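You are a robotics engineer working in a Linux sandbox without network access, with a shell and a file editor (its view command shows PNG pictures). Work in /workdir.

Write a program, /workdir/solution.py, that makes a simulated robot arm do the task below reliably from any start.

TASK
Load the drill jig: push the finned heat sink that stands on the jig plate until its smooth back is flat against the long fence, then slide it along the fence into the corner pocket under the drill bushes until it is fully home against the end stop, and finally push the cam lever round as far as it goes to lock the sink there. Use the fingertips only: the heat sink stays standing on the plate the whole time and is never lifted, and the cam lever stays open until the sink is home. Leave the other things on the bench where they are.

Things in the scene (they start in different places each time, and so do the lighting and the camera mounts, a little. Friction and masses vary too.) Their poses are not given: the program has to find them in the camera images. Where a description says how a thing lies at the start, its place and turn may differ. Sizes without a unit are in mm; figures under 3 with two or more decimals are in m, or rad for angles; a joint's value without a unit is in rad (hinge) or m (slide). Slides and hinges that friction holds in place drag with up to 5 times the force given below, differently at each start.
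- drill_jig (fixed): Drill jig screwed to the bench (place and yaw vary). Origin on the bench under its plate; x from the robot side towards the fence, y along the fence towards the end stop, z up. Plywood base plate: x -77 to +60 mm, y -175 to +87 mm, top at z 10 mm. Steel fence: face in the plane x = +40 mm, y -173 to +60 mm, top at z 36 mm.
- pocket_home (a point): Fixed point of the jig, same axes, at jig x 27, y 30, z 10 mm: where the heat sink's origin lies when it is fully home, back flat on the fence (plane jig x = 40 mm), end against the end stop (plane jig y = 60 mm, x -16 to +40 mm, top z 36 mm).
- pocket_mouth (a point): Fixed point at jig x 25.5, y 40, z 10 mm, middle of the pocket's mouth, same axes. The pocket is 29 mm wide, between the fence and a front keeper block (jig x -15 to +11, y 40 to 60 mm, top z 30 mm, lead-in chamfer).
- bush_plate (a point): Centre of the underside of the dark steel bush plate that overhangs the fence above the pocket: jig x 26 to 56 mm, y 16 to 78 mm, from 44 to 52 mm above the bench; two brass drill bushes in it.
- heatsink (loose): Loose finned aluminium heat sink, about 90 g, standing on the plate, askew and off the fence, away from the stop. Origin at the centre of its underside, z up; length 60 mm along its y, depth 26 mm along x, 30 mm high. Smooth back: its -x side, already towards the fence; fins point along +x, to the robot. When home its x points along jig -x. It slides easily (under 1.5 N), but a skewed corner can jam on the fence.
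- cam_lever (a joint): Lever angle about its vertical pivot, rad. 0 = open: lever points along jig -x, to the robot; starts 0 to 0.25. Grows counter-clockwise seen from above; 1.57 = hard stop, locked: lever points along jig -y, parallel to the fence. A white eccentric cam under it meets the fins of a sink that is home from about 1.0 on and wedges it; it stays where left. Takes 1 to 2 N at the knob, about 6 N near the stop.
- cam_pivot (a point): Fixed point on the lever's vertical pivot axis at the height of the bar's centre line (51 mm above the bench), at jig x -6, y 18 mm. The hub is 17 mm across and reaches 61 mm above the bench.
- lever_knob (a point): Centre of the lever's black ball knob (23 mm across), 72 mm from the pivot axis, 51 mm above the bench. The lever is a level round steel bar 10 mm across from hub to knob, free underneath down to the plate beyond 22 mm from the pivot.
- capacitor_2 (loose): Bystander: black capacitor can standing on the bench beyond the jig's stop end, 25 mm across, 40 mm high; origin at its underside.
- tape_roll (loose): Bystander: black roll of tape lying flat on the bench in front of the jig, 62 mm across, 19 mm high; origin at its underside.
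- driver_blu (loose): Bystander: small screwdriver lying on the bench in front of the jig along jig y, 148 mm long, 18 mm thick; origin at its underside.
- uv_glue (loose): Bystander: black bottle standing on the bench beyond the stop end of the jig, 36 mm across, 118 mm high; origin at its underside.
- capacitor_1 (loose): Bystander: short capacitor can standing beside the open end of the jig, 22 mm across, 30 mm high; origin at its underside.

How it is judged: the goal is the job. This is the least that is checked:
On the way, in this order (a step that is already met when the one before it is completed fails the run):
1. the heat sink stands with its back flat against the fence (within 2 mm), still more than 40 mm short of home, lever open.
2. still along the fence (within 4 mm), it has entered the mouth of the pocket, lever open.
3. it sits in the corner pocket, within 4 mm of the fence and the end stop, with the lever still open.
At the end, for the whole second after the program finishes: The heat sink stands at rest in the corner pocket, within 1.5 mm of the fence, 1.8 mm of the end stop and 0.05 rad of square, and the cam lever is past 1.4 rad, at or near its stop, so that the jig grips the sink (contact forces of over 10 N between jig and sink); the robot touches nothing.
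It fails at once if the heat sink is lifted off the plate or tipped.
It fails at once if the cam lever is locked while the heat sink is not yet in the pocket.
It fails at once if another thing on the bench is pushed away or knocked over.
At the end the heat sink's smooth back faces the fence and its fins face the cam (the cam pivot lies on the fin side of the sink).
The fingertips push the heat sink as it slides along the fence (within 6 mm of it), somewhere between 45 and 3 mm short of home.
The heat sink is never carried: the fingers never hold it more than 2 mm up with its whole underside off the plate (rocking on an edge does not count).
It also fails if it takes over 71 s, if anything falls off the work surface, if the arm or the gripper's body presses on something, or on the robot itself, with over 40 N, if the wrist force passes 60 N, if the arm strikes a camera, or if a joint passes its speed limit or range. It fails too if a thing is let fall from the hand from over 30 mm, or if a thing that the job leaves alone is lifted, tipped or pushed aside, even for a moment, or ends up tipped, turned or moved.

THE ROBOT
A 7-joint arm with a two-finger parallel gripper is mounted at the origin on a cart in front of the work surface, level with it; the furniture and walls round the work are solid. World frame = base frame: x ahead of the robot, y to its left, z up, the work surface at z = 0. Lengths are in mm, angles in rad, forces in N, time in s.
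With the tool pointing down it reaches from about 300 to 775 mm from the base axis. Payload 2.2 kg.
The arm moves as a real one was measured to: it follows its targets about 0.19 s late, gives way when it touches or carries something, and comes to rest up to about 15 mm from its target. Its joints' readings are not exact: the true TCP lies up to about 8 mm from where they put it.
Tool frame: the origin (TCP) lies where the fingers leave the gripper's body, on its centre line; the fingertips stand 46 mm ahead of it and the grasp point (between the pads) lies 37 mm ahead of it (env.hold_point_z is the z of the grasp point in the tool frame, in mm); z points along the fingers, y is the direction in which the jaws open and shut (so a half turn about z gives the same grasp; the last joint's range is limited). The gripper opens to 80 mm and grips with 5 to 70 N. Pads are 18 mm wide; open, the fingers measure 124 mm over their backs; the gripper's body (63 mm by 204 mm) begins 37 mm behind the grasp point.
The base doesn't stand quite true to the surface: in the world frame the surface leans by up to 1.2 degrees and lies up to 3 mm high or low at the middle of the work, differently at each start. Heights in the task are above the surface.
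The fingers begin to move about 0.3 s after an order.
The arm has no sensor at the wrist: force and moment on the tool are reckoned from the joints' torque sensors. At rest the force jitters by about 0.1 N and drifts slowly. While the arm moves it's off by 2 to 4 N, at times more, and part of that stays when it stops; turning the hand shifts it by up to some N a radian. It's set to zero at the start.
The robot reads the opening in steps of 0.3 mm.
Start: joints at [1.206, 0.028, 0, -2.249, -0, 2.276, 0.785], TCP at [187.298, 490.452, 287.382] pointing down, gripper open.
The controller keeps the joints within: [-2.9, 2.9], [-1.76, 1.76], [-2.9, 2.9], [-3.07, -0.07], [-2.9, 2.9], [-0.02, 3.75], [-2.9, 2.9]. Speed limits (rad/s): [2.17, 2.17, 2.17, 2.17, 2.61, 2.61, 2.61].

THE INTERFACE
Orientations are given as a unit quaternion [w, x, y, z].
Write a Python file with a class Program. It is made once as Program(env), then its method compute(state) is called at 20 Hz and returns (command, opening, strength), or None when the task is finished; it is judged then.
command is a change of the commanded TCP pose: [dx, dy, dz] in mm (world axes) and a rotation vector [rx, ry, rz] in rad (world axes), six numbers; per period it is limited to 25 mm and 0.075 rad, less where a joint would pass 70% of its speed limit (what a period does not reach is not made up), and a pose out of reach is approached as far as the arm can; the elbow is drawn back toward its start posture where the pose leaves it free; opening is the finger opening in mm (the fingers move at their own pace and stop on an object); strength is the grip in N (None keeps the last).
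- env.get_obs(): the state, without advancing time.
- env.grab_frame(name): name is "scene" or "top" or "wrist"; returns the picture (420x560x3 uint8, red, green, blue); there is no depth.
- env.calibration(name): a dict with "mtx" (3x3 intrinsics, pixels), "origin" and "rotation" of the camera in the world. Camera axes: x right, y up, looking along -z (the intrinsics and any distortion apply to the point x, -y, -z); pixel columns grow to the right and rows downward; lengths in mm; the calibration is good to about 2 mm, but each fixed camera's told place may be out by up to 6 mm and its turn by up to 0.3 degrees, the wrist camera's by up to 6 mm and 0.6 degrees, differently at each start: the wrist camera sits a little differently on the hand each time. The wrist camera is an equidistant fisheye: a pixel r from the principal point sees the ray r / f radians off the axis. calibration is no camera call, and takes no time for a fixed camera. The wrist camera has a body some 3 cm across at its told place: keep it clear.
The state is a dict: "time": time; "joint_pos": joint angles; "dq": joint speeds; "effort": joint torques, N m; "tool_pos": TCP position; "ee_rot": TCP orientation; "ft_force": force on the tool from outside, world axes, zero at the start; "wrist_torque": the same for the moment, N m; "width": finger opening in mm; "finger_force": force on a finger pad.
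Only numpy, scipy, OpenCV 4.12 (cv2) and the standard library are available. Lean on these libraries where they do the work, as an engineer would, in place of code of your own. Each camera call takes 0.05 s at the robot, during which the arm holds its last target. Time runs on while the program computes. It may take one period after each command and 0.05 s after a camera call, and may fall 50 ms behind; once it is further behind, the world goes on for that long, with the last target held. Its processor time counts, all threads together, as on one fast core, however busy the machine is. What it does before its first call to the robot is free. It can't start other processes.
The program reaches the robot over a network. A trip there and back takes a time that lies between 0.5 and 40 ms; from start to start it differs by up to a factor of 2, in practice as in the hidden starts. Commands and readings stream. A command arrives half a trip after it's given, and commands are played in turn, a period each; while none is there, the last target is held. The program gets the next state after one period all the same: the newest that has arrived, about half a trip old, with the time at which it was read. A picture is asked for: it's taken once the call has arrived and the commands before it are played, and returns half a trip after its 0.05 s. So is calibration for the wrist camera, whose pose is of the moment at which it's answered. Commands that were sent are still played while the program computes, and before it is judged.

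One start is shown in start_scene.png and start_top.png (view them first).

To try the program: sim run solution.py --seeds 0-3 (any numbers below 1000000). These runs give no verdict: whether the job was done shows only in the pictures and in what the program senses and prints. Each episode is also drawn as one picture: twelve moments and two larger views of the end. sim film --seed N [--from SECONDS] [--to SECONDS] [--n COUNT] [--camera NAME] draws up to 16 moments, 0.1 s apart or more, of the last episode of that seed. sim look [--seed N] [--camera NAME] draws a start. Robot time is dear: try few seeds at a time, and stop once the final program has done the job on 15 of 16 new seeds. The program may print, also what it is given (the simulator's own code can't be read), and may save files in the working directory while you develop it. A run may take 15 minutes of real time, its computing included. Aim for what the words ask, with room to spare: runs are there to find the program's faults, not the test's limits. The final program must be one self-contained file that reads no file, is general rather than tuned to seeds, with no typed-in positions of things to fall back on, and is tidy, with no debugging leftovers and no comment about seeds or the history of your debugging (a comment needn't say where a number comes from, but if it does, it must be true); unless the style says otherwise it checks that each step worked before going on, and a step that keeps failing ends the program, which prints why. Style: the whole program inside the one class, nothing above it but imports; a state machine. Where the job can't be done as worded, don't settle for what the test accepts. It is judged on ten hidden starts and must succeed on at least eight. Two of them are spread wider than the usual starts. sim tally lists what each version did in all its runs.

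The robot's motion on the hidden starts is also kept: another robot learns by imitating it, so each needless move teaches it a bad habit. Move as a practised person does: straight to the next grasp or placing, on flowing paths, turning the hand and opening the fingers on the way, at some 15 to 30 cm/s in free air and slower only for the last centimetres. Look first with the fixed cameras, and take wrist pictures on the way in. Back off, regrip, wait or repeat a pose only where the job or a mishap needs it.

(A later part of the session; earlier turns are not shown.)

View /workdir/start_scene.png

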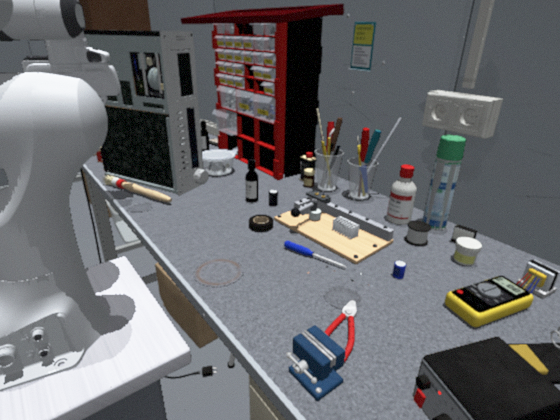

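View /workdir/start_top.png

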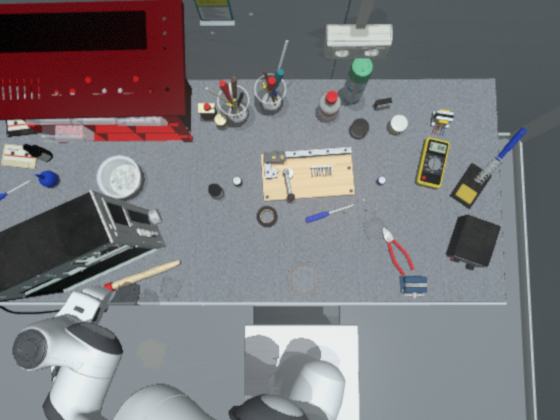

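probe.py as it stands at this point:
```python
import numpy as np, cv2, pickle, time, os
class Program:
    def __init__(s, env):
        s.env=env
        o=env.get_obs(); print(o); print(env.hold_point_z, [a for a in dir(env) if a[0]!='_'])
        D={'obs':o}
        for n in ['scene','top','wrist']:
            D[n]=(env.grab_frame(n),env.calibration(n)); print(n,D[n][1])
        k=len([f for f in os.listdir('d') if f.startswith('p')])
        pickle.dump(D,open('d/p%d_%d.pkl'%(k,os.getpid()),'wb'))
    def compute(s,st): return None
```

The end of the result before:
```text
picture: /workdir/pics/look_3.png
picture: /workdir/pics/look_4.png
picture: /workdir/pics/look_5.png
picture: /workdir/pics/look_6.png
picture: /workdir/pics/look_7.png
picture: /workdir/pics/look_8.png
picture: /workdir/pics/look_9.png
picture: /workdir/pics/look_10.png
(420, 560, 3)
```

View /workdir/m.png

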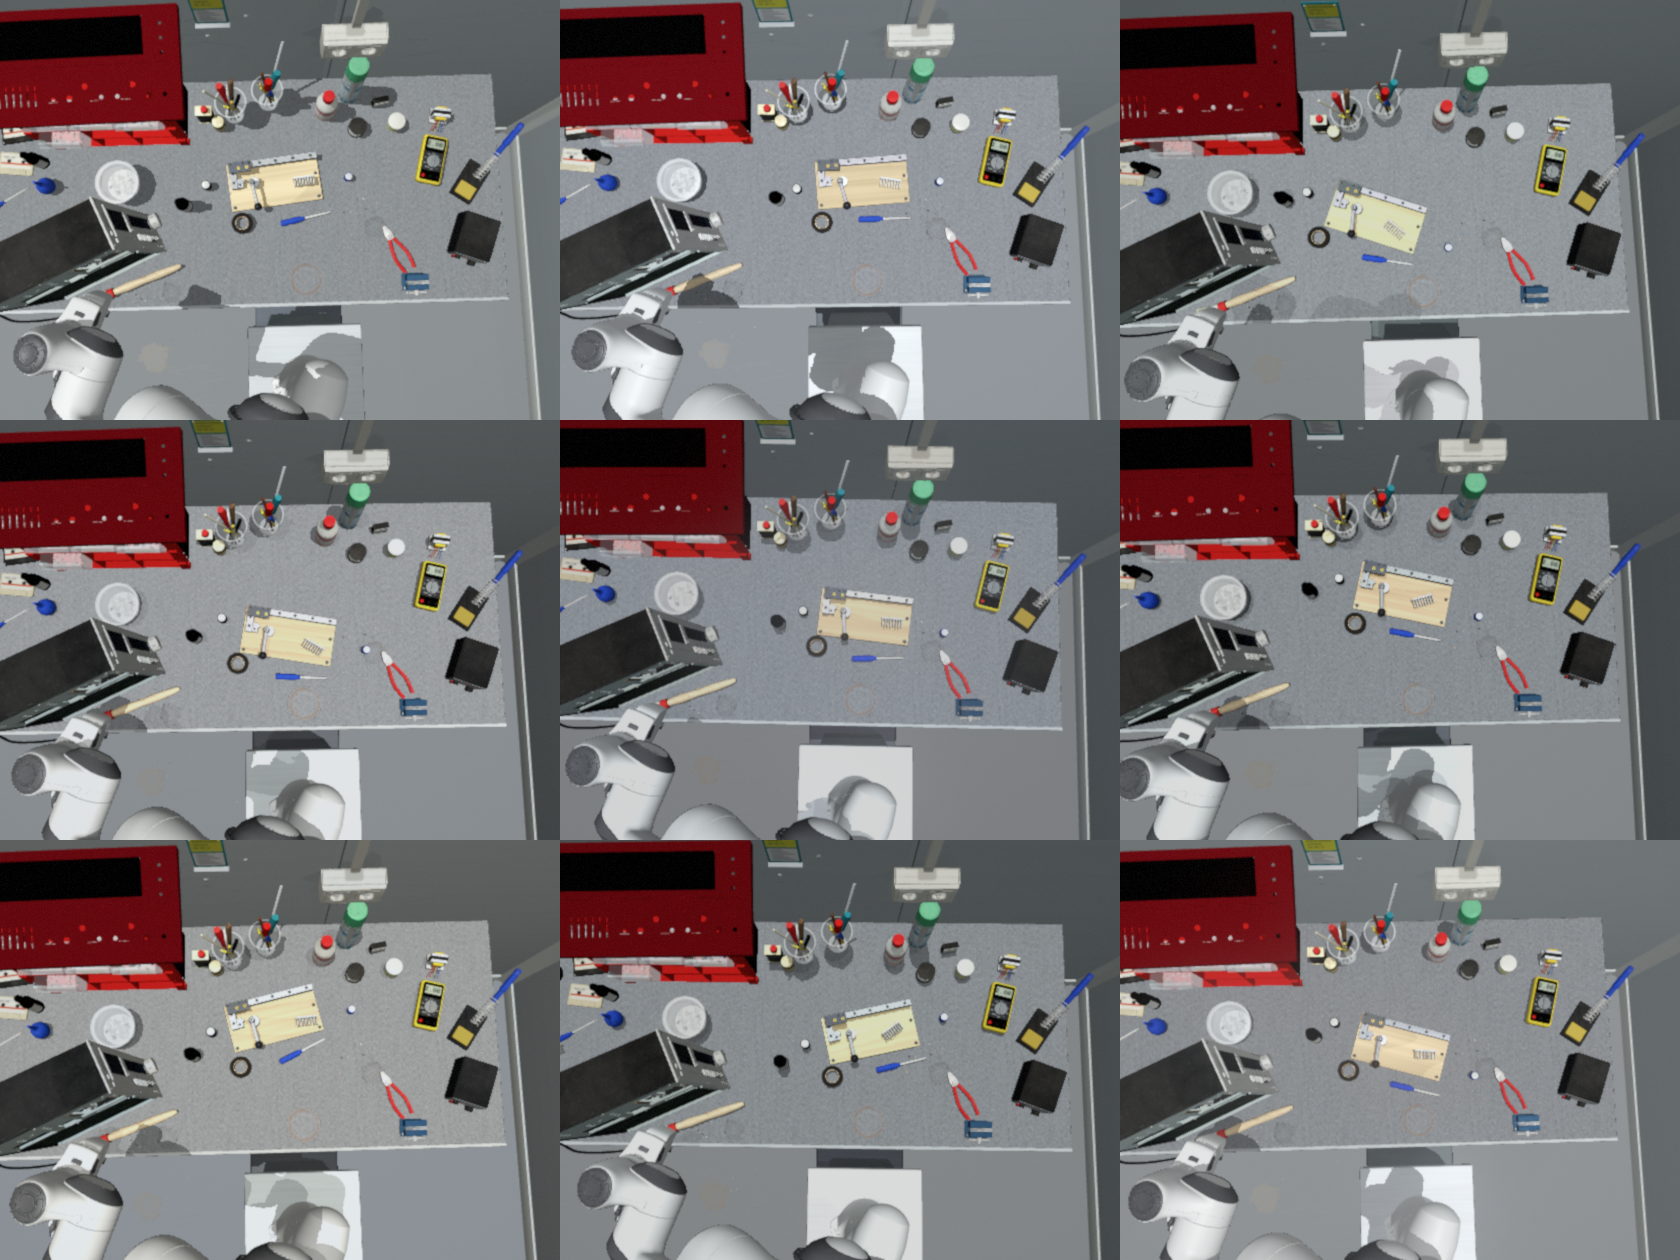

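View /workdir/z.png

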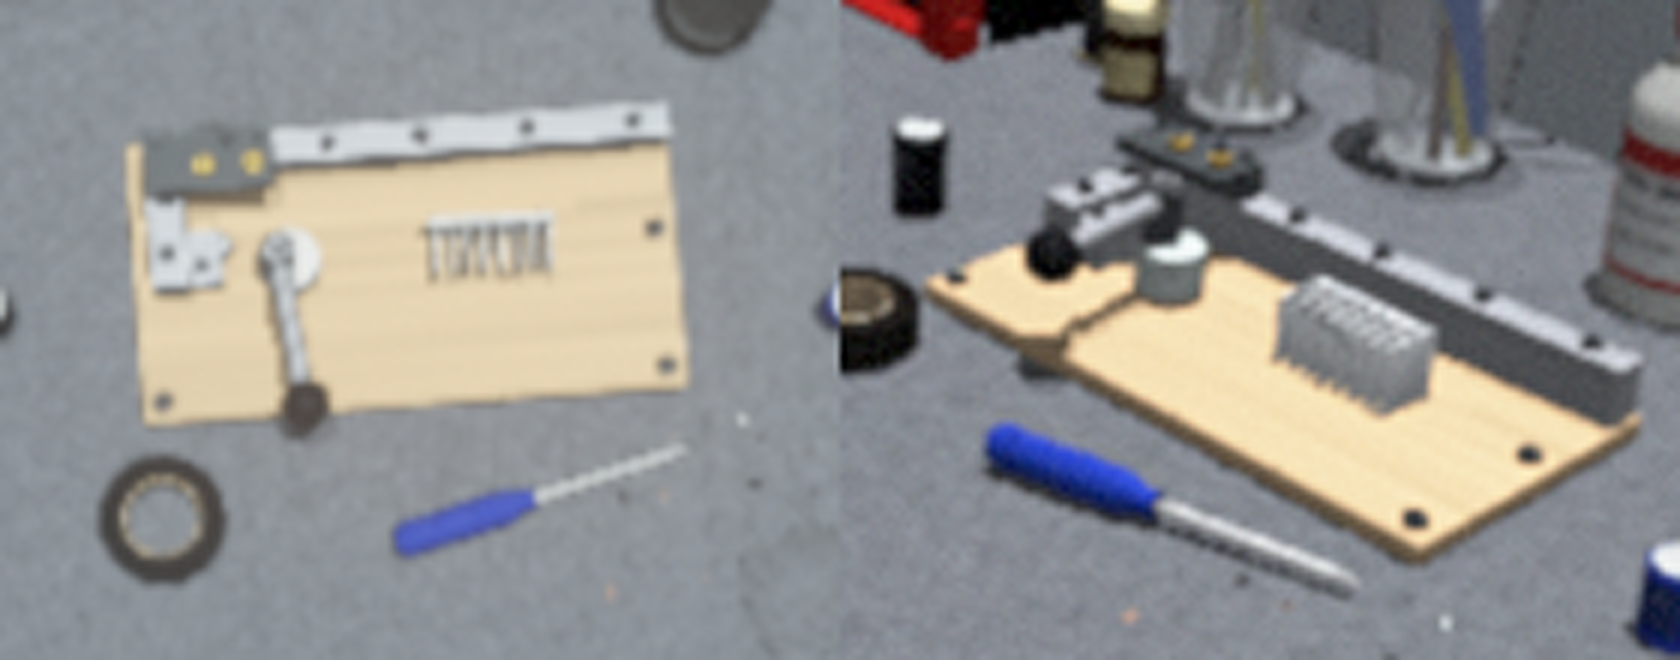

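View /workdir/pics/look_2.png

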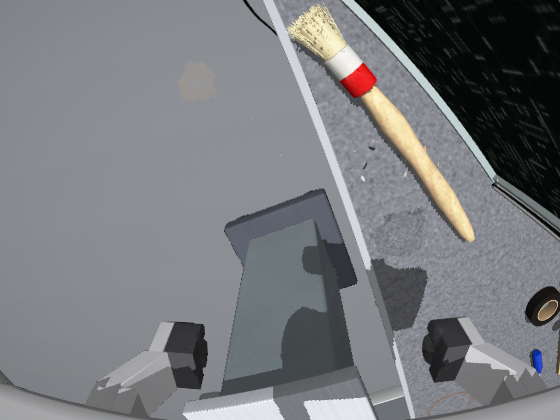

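```bash
cd /workdir; cat > probe.py <<'E'
import numpy as np, cv2, pickle, time, os
from scipy.spatial.transform import Rotation as Rot
def Q(q): return Rot.from_quat(np.roll(q,-1))
def coarse(im,cal):
    R=Q(cal['rotation']).as_matrix(); K=cal['mtx']
    f=im.astype(int); m=((f[...,0]-f[...,2]>22)&(f[...,1]-f[...,2]>15)&(f[...,1]>110)).astype(np.uint8)
    n,l,st,_=cv2.connectedComponentsWithStats(m)
    k=1+np.argmax(st[1:,4]); v,u=np.nonzero(l==k)
    d=np.c_[(u-K[0,2])/K[0,0],-(v-K[1,2])/K[1,1],-np.ones(len(u))]@R.T
    P=cal['origin']+d*((10-cal['origin'][2])/d[:,2])[:,None]
    c,s,a=cv2.minAreaRect(P[:,:2].astype(np.float32))
    a=np.radians(a)+(np.pi/2 if s[0]>s[1] else 0); a=(a+np.pi/2)%np.pi-np.pi/2
    J=Rot.from_euler('z',a).as_matrix(); p=P@J
    print(s,a)
    return J@np.array([p[:,0].min()+77,(p[:,1].min()+p[:,1].max())/2+44,0]),a
class Program:
    def __init__(s, env):
        s.env=env; s.D={'log':[],'im':[]}
        for n in ['scene','top']: s.D[n]=(env.grab_frame(n),env.calibration(n))
        s.o,s.a=coarse(*s.D['top']); print(s.o,s.a); s.D['jig']=(s.o,s.a)
        s.g=s.run()
    def snap(s,all=False):
        s.D['im'].append((s.env.grab_frame('wrist'),s.env.calibration('wrist'),s.env.get_obs(),s.env.grab_frame('scene') if all else None))
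    def move(s,p,yaw,T,w,hold=12):
        J=Rot.from_euler('z',s.a); p=s.o+J.apply(p); R=Rot.from_euler('z',s.a+yaw)*Rot.from_euler('x',np.pi)
        dp=p-s.p; dr=(R*s.R.inv()).as_rotvec(); n=int(T*20); f=lambda t:t*t*t*(10-15*t+6*t*t)
        for i in range(n):
            k=f((i+1)/n)-f(i/n); s.p=s.p+dp*k; s.R=Rot.from_rotvec(dr*k)*s.R
            yield np.r_[dp*k,dr*k],w,40
        for i in range(hold): yield np.zeros(6),w,40
    def run(s):
        s.p=np.array([187.298,490.452,287.382]); s.R=Q(s.st['ee_rot'])
        s.snap()
        yield from s.move([-40,-60,230],0,3,80); s.snap()
        yield from s.move([-40,-80,150],0,1,30); s.snap()
        yield from s.move([-30,-80,110],0,1,30); s.snap(True)
        yield from s.move([-10,-30,120],0,1,0); s.snap(True)
        yield from s.move([-30,-30,120],0,2,0); s.snap()
        yield from s.move([-50,20,130],1.57,2,0); s.snap(True)
        yield from s.move([-30,-60,130],1.57,1,10); s.snap(True)
        pickle.dump(s.D,open('d/h%d.pkl'%int(s.o[0]),'wb'))
    def compute(s,st):
        s.st=st
        r=next(s.g,None); s.D['log'].append((st,s.p.copy(),s.R.as_quat())); return r
E
sim run probe.py --seeds 2; ls d pics
```

```text
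seed 2: ran (17.5 s, 0.05 s of it while the program computed)
  peaks (forces smoothed over 0.04 s; joint_speed as a share of its limit): {'wrist_N': 0.83, 'joint_speed': 0.47}
  printed:
    (137.1065216064453, 264.63568115234375) 0.11128170082183098
    [567.86597305 119.62468762   0.        ] 0.11128170082183098
seed 2 drawn, picture: /workdir/pics/film_3_2.png
1 run
d:
h567.pkl
p0_863.pkl
p1_862.pkl

pics:
film_3_2.png
look_1.png
look_10.png
look_2.png
look_3.png
look_4.png
look_5.png
look_6.png
look_7.png
look_8.png
look_9.png
```

```bash
cd /workdir; cat > v.py <<'E'
import pickle,cv2,numpy as np
from probe import Q
from scipy.spatial.transform import Rotation as Rot
np.set_printoptions(precision=2,suppress=True,linewidth=200)
D=pickle.load(open('d/h567.pkl','rb'))
ims=[i[0] for i in D['im']][1:]+[i[3] for i in D['im'] if i[3] is not None][:2]
cv2.imwrite('m.png',np.vstack([np.hstack(ims[i*3:i*3+3]) for i in range(3)])[...,::-1])
for im,c,o,_ in D['im']:
    R=Q(o['ee_rot']); print(R.inv().apply(c['origin']-o['tool_pos']),(R.inv()*Q(c['rotation'])).as_quat()*1000,o['width'])
for st,p,q in D['log'][::3]:
    print('%.2f'%st['time'],p,st['tool_pos']-p,(Q(st['ee_rot'])*Rot.from_quat(q).inv()).as_rotvec()*57.3,st['ft_force'],'%.1f'%st['width'])
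E
python3 v.py
```

View /workdir/m.png

View /workdir/pics/film_3_2.png

```text
[ 83.21 -12.22 -47.02] [-694.38 -694.04 -134.48 -134.37] 80.57099999999998
[ 83.21 -12.21 -47.03] [-694.37 -694.05 -134.48 -134.36] 80.06899999999999
[ 83.19 -12.24 -47.02] [-694.38 -694.04 -134.44 -134.43] 30.119999999999997
[ 83.2  -12.23 -47.02] [-694.37 -694.05 -134.47 -134.39] 30.119999999999997
[ 83.2  -12.23 -47.02] [-694.38 -694.04 -134.5  -134.36] 0.502
[ 83.21 -12.21 -47.03] [-694.37 -694.05 -134.47 -134.37] 0.502
[ 83.2  -12.2  -47.05] [-694.34 -694.11 -134.42 -134.29] 0.502
[ 83.2  -12.22 -47.03] [-694.37 -694.05 -134.47 -134.38] 10.04
0.12 [187.31 490.43 287.38] [-0.07 -0.13 -2.98] [-0.  0.  0.] [-0.12 -0.08  0.12] 80.6
0.34 [188.23 489.29 287.23] [-0.99  1.01 -2.84] [-0.    0.    0.17] [-0.06 -0.19 -0.05] 80.6
0.49 [191.9  484.7  286.62] [-4.64  5.59 -2.24] [-0.01  0.    0.83] [-0.06 -0.22  0.08] 80.6
0.64 [199.63 475.02 285.35] [-11.03  14.54  -1.19] [-0.04  0.02  2.06] [ 0.85  0.95 -0.08] 80.1
0.79 [212.15 459.35 283.28] [-17.79  25.84  -1.46] [-0.34  0.14  3.56] [-0.65 -0.18 -0.13] 80.1
0.94 [229.64 437.45 280.39] [-24.09  37.72  -2.79] [-0.89  0.41  5.14] [-0.96  0.07  0.03] 80.1
1.09 [251.87 409.64 276.72] [-30.02  48.75  -2.63] [-1.14  0.63  6.58] [-1.49  0.47  0.43] 80.1
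1.24 [278.2  376.68 272.37] [-35.5   57.83  -1.33] [-1.12  0.83  7.81] [0.15 1.56 0.06] 80.1
1.39 [307.74 339.71 267.49] [-40.11  64.45   0.09] [-0.95  1.09  8.75] [-0.96  0.76  0.17] 80.1
1.54 [339.38 300.1  262.27] [-43.14  68.14   1.21] [-0.81  1.19  9.43] [-1.21 -1.17  0.18] 80.1
1.69 [371.89 259.42 256.9 ] [-44.85  68.93   2.  ] [-0.7   1.18  9.71] [-1.41 -0.29  0.11] 80.1
1.84 [403.96 219.28 251.6 ] [-45.55  67.28   2.61] [-0.57  1.12  9.43] [-0.04 -0.15 -1.23] 80.1
1.99 [434.33 181.27 246.59] [-46.46  62.89   5.09] [-0.26  0.98  8.6 ] [-1.35 -0.17 -0.03] 80.1
2.14 [461.85 146.83 242.04] [-47.63  55.54   6.67] [0.   0.66 7.74] [-1.22 -1.03  0.11] 80.1
2.29 [485.52 117.2  238.13] [-46.13  46.47   6.53] [-0.29  0.36  6.94] [-1.42 -1.04  0.66] 80.1
2.44 [504.64  93.27 234.98] [-40.98  37.75   5.95] [-0.54  0.26  5.83] [-1.85 -1.37 -1.65] 80.1
2.59 [518.82  75.52 232.63] [-33.54  29.07   4.52] [-0.59  0.25  4.45] [-1.56 -1.56  0.68] 80.1
2.74 [528.1   63.91 231.1 ] [-24.99  19.93   2.32] [-0.66  0.18  3.  ] [-0.39 -0.68 -0.49] 80.1
2.89 [533.01  57.77 230.29] [-16.53  10.36   0.02] [-0.82  0.07  1.61] [-1.76 -0.91 -1.09] 80.1
3.04 [534.65  55.71 230.02] [-9.46  2.06 -1.8 ] [-1.   -0.04  0.46] [-1.99 -2.34  0.1 ] 80.1
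3.19 [534.78  55.55 230.  ] [-5.12 -1.95 -2.98] [-1.06 -0.09 -0.06] [-1.25 -1.73  0.53] 80.1
3.34 [534.78  55.55 230.  ] [-3.68 -2.24 -3.48] [-0.98 -0.09 -0.12] [-0.61 -1.95  1.02] 80.1
3.49 [534.78  55.55 230.  ] [-3.42 -1.49 -3.6 ] [-0.83 -0.08 -0.08] [-0.69 -2.46  0.9 ] 80.1
3.64 [534.78  55.55 230.  ] [-3.32 -1.11 -3.83] [-0.69 -0.05 -0.07] [-0.41 -2.45  1.62] 80.1
3.79 [534.78  55.53 229.91] [-3.21 -1.01 -3.93] [-0.55 -0.02 -0.09] [-0.84 -2.55  1.62] 80.1
4.02 [534.91  54.4  225.37] [-3.18  0.14  0.41] [-0.39  0.01 -0.12] [-1.11 -2.42  1.5 ] 80.1
4.17 [535.3   50.88 211.19] [-3.69  3.64 14.02] [-0.31  0.08 -0.14] [-1.22 -2.46  2.25] 80.1
4.32 [535.89  45.62 190.  ] [-4.27  7.2  30.29] [-0.37  0.34 -0.3 ] [-0.33 -1.13  1.45] 70.0
4.47 [536.48  40.35 168.81] [-2.99  8.21 37.36] [-0.72  0.3  -0.46] [-0.9  -0.92  1.02] 55.2
4.62 [536.87  36.83 154.63] [-2.42  6.09 29.18] [-0.96  0.38 -0.45] [-0.42 -1.16  0.49] 40.2
4.77 [536.99  35.7  150.09] [-2.31  1.97 11.82] [-1.1   0.58 -0.44] [-0.49 -1.63 -1.15] 30.6
4.92 [537.    35.68 150.  ] [-2.81 -1.13 -1.7 ] [-1.2   0.77 -0.43] [-1.   -1.77 -0.07] 30.1
5.07 [537.    35.68 150.  ] [-2.99 -1.5  -4.94] [-1.1   0.82 -0.48] [-1.35 -1.07  0.25] 30.1
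5.22 [537.    35.68 150.  ] [-2.74 -0.91 -5.  ] [-0.94  0.76 -0.47] [-1.59 -1.66  0.65] 30.1
5.37 [537.    35.68 150.  ] [-2.71 -0.55 -5.18] [-0.79  0.76 -0.48] [-1.89 -1.27  0.89] 30.1
5.59 [537.08  35.69 149.66] [-2.73 -0.42 -5.05] [-0.57  0.76 -0.54] [-2.22 -1.27  0.9 ] 30.1
5.74 [538.03  35.79 145.86] [-3.6  -0.54 -1.31] [-0.48  0.76 -0.58] [-1.94 -1.55  1.39] 30.1
5.89 [540.15  36.03 137.3 ] [-5.6  -0.45  7.15] [-0.36  0.72 -0.58] [-2.16 -1.6   1.83] 30.1
6.04 [542.89  36.34 126.27] [-7.96 -0.51 16.04] [-0.25  0.57 -0.59] [-1.56 -0.81  0.94] 30.1
6.19 [545.31  36.61 116.52] [-9.76 -0.73 17.89] [-0.25  0.5  -0.59] [-1.52 -1.89  1.08] 30.1
6.34 [546.67  36.76 111.06] [-9.32 -0.73 12.08] [-0.33  0.54 -0.55] [-1.21 -1.97  0.06] 30.1
6.49 [546.94  36.79 110.  ] [-7.34 -0.58  3.18] [-0.38  0.63 -0.52] [-2.61 -2.42 -0.76] 30.1
6.64 [546.94  36.79 110.  ] [-5.6  -0.43 -2.12] [-0.35  0.71 -0.53] [-2.13 -0.59  0.64] 30.1
6.79 [546.94  36.79 110.  ] [-4.57 -0.29 -2.8 ] [-0.26  0.69 -0.55] [-0.94 -1.51 -0.19] 30.1
6.94 [546.94  36.79 110.  ] [-3.97 -0.16 -2.44] [-0.16  0.63 -0.58] [-1.3  -1.03  0.11] 30.1
7.09 [546.94  36.79 110.  ] [-3.88 -0.07 -2.44] [-0.06  0.63 -0.62] [-1.61 -1.63  0.28] 30.1
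7.38 [547.32  38.17 110.27] [-4.3  -1.48 -2.81] [ 0.03  0.65 -0.59] [-2.16 -0.94  0.54] 30.1
7.53 [549.27  45.25 111.63] [-6.14 -8.33 -4.1 ] [ 0.04  0.64 -0.51] [-2.17 -1.37  0.65] 30.1
7.67 [552.76  57.91 114.07] [ -8.69 -18.25  -5.81] [ 0.11  0.52 -0.19] [-1.7  -2.87 -1.41] 24.6
7.83 [556.71  72.22 116.83] [ -9.93 -24.92  -6.4 ] [ 0.29  0.15 -0.  ] [-1.84 -2.56 -0.31] 10.0
7.97 [559.78  83.33 118.96] [ -8.78 -23.8   -5.57] [ 0.45 -0.4   0.03] [-1.17 -2.74 -0.11] 0.8
8.12 [561.14  88.26 119.91] [ -6.22 -14.41  -4.15] [ 0.54 -0.82  0.09] [-2.2  -2.01  0.97] 0.5
8.28 [561.26  88.7  120.  ] [-3.85 -4.47 -2.88] [ 0.57 -0.9   0.15] [-1.89 -2.02 -0.02] 0.5
8.43 [561.26  88.7  120.  ] [-2.59 -1.47 -2.59] [ 0.55 -0.91  0.14] [-0.72 -2.18 -0.18] 0.5
8.57 [561.26  88.7  120.  ] [-2.37 -1.45 -2.89] [ 0.52 -0.9   0.13] [-0.99 -2.42 -0.79] 0.5
8.72 [561.26  88.7  120.  ] [-2.44 -1.47 -3.07] [ 0.48 -0.88  0.13] [-0.98 -2.74 -0.58] 0.5
8.88 [561.26  88.7  120.  ] [-2.44 -1.47 -3.07] [ 0.44 -0.89  0.13] [-0.6  -2.85 -0.53] 0.5
9.16 [561.09  88.68 120.  ] [-2.27 -1.47 -3.08] [ 0.4  -0.89  0.13] [-0.62 -2.88 -0.65] 0.5
9.31 [560.45  88.61 120.  ] [-1.62 -1.38 -3.07] [ 0.38 -0.9   0.14] [-0.67 -2.82 -0.63] 0.5
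9.46 [559.2   88.47 120.  ] [-0.38 -1.26 -3.07] [ 0.35 -0.9   0.13] [-0.87 -2.79 -0.16] 0.5
9.61 [557.33  88.26 120.  ] [ 1.48 -0.96 -3.08] [ 0.33 -0.9   0.14] [-1.02 -2.74 -0.13] 0.5
9.76 [554.95  87.99 120.  ] [ 3.83 -0.5  -3.07] [ 0.31 -0.9   0.14] [-1.11 -2.77  0.1 ] 0.5
9.91 [552.25  87.69 120.  ] [ 6.35  0.02 -3.19] [ 0.29 -0.89  0.14] [-1.02 -3.1  -0.62] 0.5
10.06 [549.47  87.38 120.  ] [ 7.76  0.31 -4.22] [ 0.25 -0.72  0.14] [-1.01 -2.06  0.01] 0.5
10.21 [546.85  87.09 120.  ] [ 8.21  0.47 -5.85] [ 0.2  -0.46  0.14] [-0.46 -2.02 -0.36] 0.5
10.36 [544.62  86.84 120.  ] [ 8.25  0.55 -7.48] [ 0.14 -0.2   0.14] [-0.34 -1.95 -0.47] 0.5
10.51 [542.95  86.65 120.  ] [ 7.97  0.63 -8.92] [0.1  0.04 0.14] [-1.17 -1.95 -0.54] 0.5
10.66 [541.91  86.54 120.  ] [ 7.3   0.54 -9.78] [0.07 0.21 0.14] [ 0.04 -1.2   0.06] 0.5
10.81 [541.46  86.49 120.  ] [ 6.33  0.39 -9.79] [0.06 0.31 0.14] [ 0.31 -1.59 -0.07] 0.5
10.96 [541.38  86.48 120.  ] [ 5.46  0.28 -9.46] [0.05 0.35 0.14] [ 0.25 -2.76 -0.8 ] 0.5
11.11 [541.38  86.48 120.  ] [ 5.    0.24 -9.22] [0.06 0.36 0.14] [ 0.21 -2.6  -0.2 ] 0.5
11.26 [541.38  86.48 120.  ] [ 4.88  0.21 -9.17] [0.06 0.36 0.14] [ 0.14 -2.5  -0.19] 0.5
11.41 [541.38  86.48 120.  ] [ 4.85  0.22 -9.19] [0.06 0.37 0.14] [-0.03 -2.53 -0.06] 0.5
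11.56 [541.38  86.48 120.  ] [ 4.84  0.21 -9.2 ] [0.06 0.37 0.14] [-0.04 -2.54 -0.13] 0.5
11.78 [541.29  86.66 120.04] [ 4.93  0.02 -9.24] [ 0.06  0.37 -0.2 ] [ 0.18 -2.64 -0.08] 0.5
11.93 [540.71  87.74 120.27] [ 5.5  -0.98 -9.47] [ 0.04  0.37 -2.21] [ 0.03 -2.59  0.09] 0.5
12.08 [539.38  90.23 120.79] [ 6.6  -2.53 -9.97] [-0.07  0.36 -6.45] [ 0.55 -3.16 -0.82] 0.5
12.23 [537.24  94.22 121.63] [  7.83  -3.99 -10.65] [ -0.16   0.36 -11.43] [-0.02 -2.03  0.06] 0.5
12.38 [534.38  99.54 122.75] [  9.12  -5.84 -11.3 ] [ -0.14   0.39 -15.96] [-1.43 -2.53  0.31] 0.5
12.53 [531.04 105.79 124.07] [ 10.24  -7.58 -11.74] [ -0.08   0.44 -19.51] [-0.89 -2.41  0.46] 0.5
12.68 [527.48 112.43 125.47] [ 10.89  -8.47 -11.92] [  0.03   0.48 -21.59] [-0.13 -2.34  0.77] 0.5
12.83 [524.03 118.88 126.83] [ 11.02  -8.3  -11.79] [  0.16   0.52 -21.89] [-1.44 -2.8   1.16] 0.5
12.98 [520.98 124.56 128.02] [ 10.58  -7.19 -11.46] [  0.31   0.54 -20.39] [ 0.14 -1.94 -0.18] 0.5
13.13 [518.59 129.03 128.96] [  9.68  -5.31 -10.96] [  0.46   0.54 -17.29] [-0.25 -1.41 -0.37] 0.5
13.28 [516.98 132.03 129.59] [  8.45  -3.   -10.38] [  0.58   0.53 -13.08] [0.83 0.01 0.14] 0.5
13.43 [516.17 133.54 129.91] [ 7.1  -0.59 -9.81] [ 0.67  0.51 -8.47] [-0.53 -2.08 -0.54] 0.5
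13.58 [515.96 133.94 130.  ] [ 5.92  1.35 -9.34] [ 0.73  0.51 -4.46] [ 0.74 -0.91 -0.98] 0.5
13.73 [515.95 133.95 130.  ] [ 5.4   1.58 -9.06] [ 0.74  0.49 -2.15] [ 1.34 -0.16 -1.31] 0.5
13.88 [515.95 133.95 130.  ] [ 5.2   1.52 -8.97] [ 0.73  0.49 -1.32] [ 2.24 -0.56 -1.2 ] 0.5
14.03 [515.95 133.95 130.  ] [ 5.09  1.56 -8.95] [ 0.73  0.49 -1.01] [ 1.78 -0.57 -1.85] 0.5
14.18 [515.95 133.95 130.  ] [ 5.04  1.55 -9.02] [ 0.63  0.47 -0.81] [ 2.44 -0.38 -1.35] 0.5
14.47 [516.2  133.29 130.  ] [ 4.78  2.03 -9.18] [ 0.26  0.39 -0.54] [ 1.73  0.36 -0.9 ] 0.5
14.62 [518.93 125.95 130.  ] [ 2.07  9.28 -9.14] [ 0.19  0.37 -0.49] [ 1.73  0.82 -0.56] 0.5
14.77 [525.08 109.42 130.  ] [-3.36 23.   -9.15] [ 0.16  0.38 -0.45] [ 0.44  2.14 -1.26] 2.0
14.92 [533.01  88.11 130.  ] [-8.81 34.06 -9.17] [ 0.04  0.38 -0.4 ] [-0.54  1.26 -0.19] 9.5
15.07 [540.02  69.27 130.  ] [-11.52  35.08  -9.04] [-0.14  0.33 -0.36] [-0.7   3.61 -0.48] 10.0
15.22 [543.95  58.72 130.  ] [-8.86 23.5  -7.46] [-0.18  0.05 -0.42] [ 0.41  1.51 -0.82] 10.0
15.37 [544.71  56.66 130.  ] [-3.98  7.18 -5.39] [-0.19 -0.3  -0.52] [ 1.2   0.44 -0.13] 10.0
15.52 [544.71  56.66 130.  ] [-1.56 -0.55 -4.35] [-0.17 -0.46 -0.53] [-0.47  1.3   1.39] 10.0
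15.67 [544.71  56.66 130.  ] [-1.38 -0.84 -4.24] [-0.1  -0.47 -0.49] [-0.55  1.9   1.13] 10.0
15.82 [544.71  56.66 130.  ] [-1.39 -0.8  -4.25] [-0.02 -0.45 -0.48] [-0.95  1.99  0.73] 10.0
15.97 [544.71  56.66 130.  ] [-1.41 -0.68 -4.26] [ 0.06 -0.44 -0.48] [-0.78  1.83  1.15] 10.0
```

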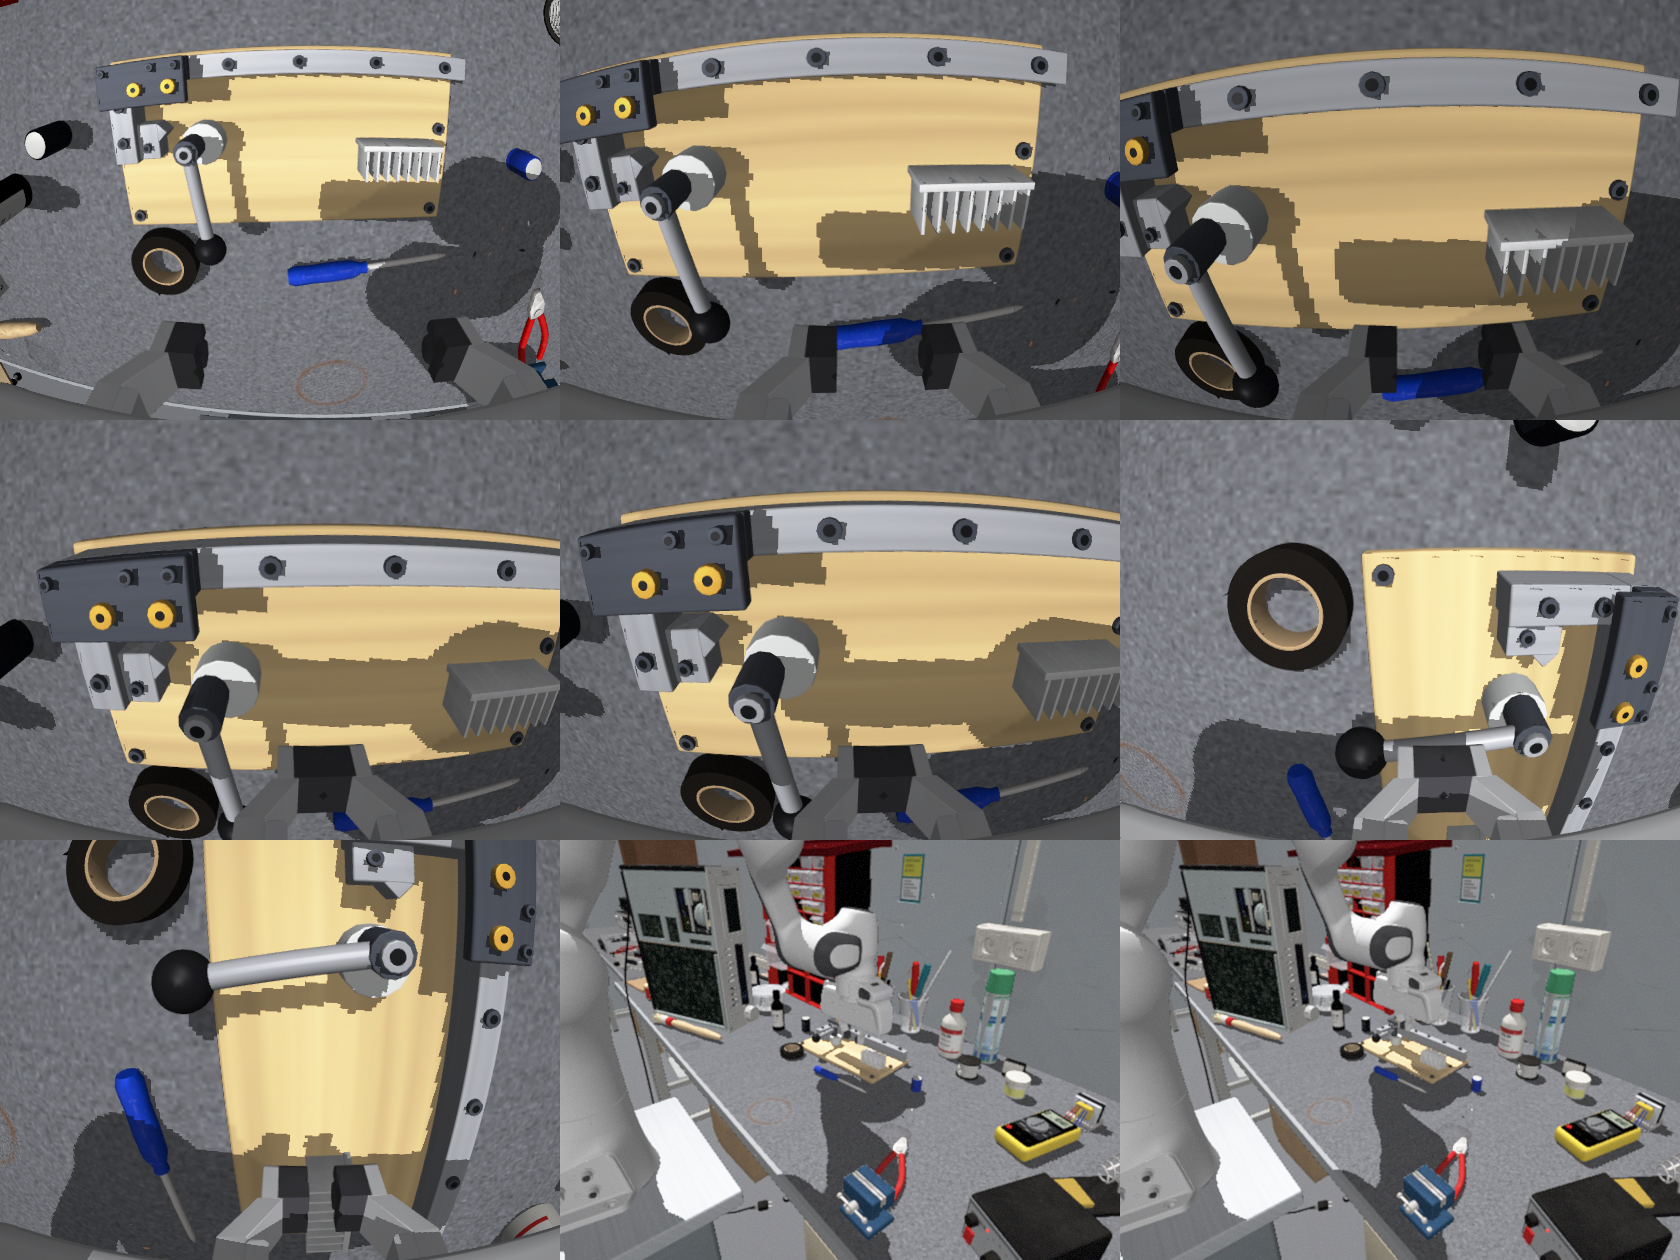

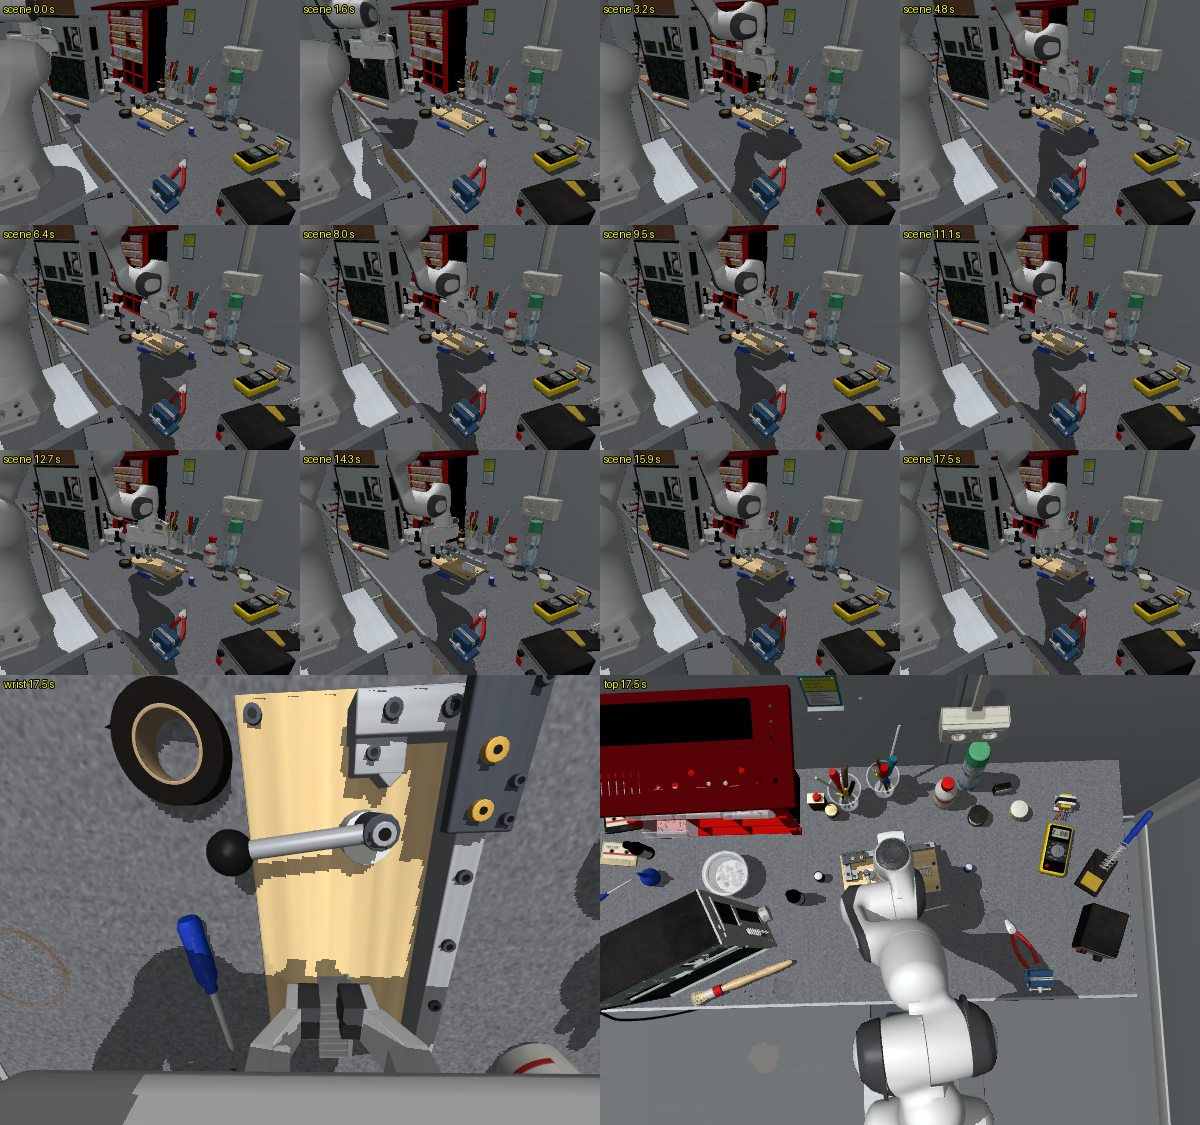

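```bash
cd /workdir; cat > v.py <<'E'
import pickle,cv2,numpy as np
D=pickle.load(open('d/h567.pkl','rb'))
I=[i[0] for i in D['im']]
g=lambda a:(255*(a/255.)**.6).astype(np.uint8)
cv2.imwrite('m.png',cv2.resize(g(np.vstack([I[k][300:,60:] for k in [0,2,3,4,6,7]])),None,fx=3,fy=3,interpolation=cv2.INTER_CUBIC)[...,::-1])
cv2.imwrite('z.png',cv2.resize(I[2],None,fx=3,fy=3,interpolation=cv2.INTER_CUBIC)[...,::-1])
cv2.imwrite('y.png',cv2.resize(I[1],None,fx=3,fy=3,interpolation=cv2.INTER_CUBIC)[...,::-1])
E
python3 v.py
```

View /workdir/m.png

View /workdir/z.png

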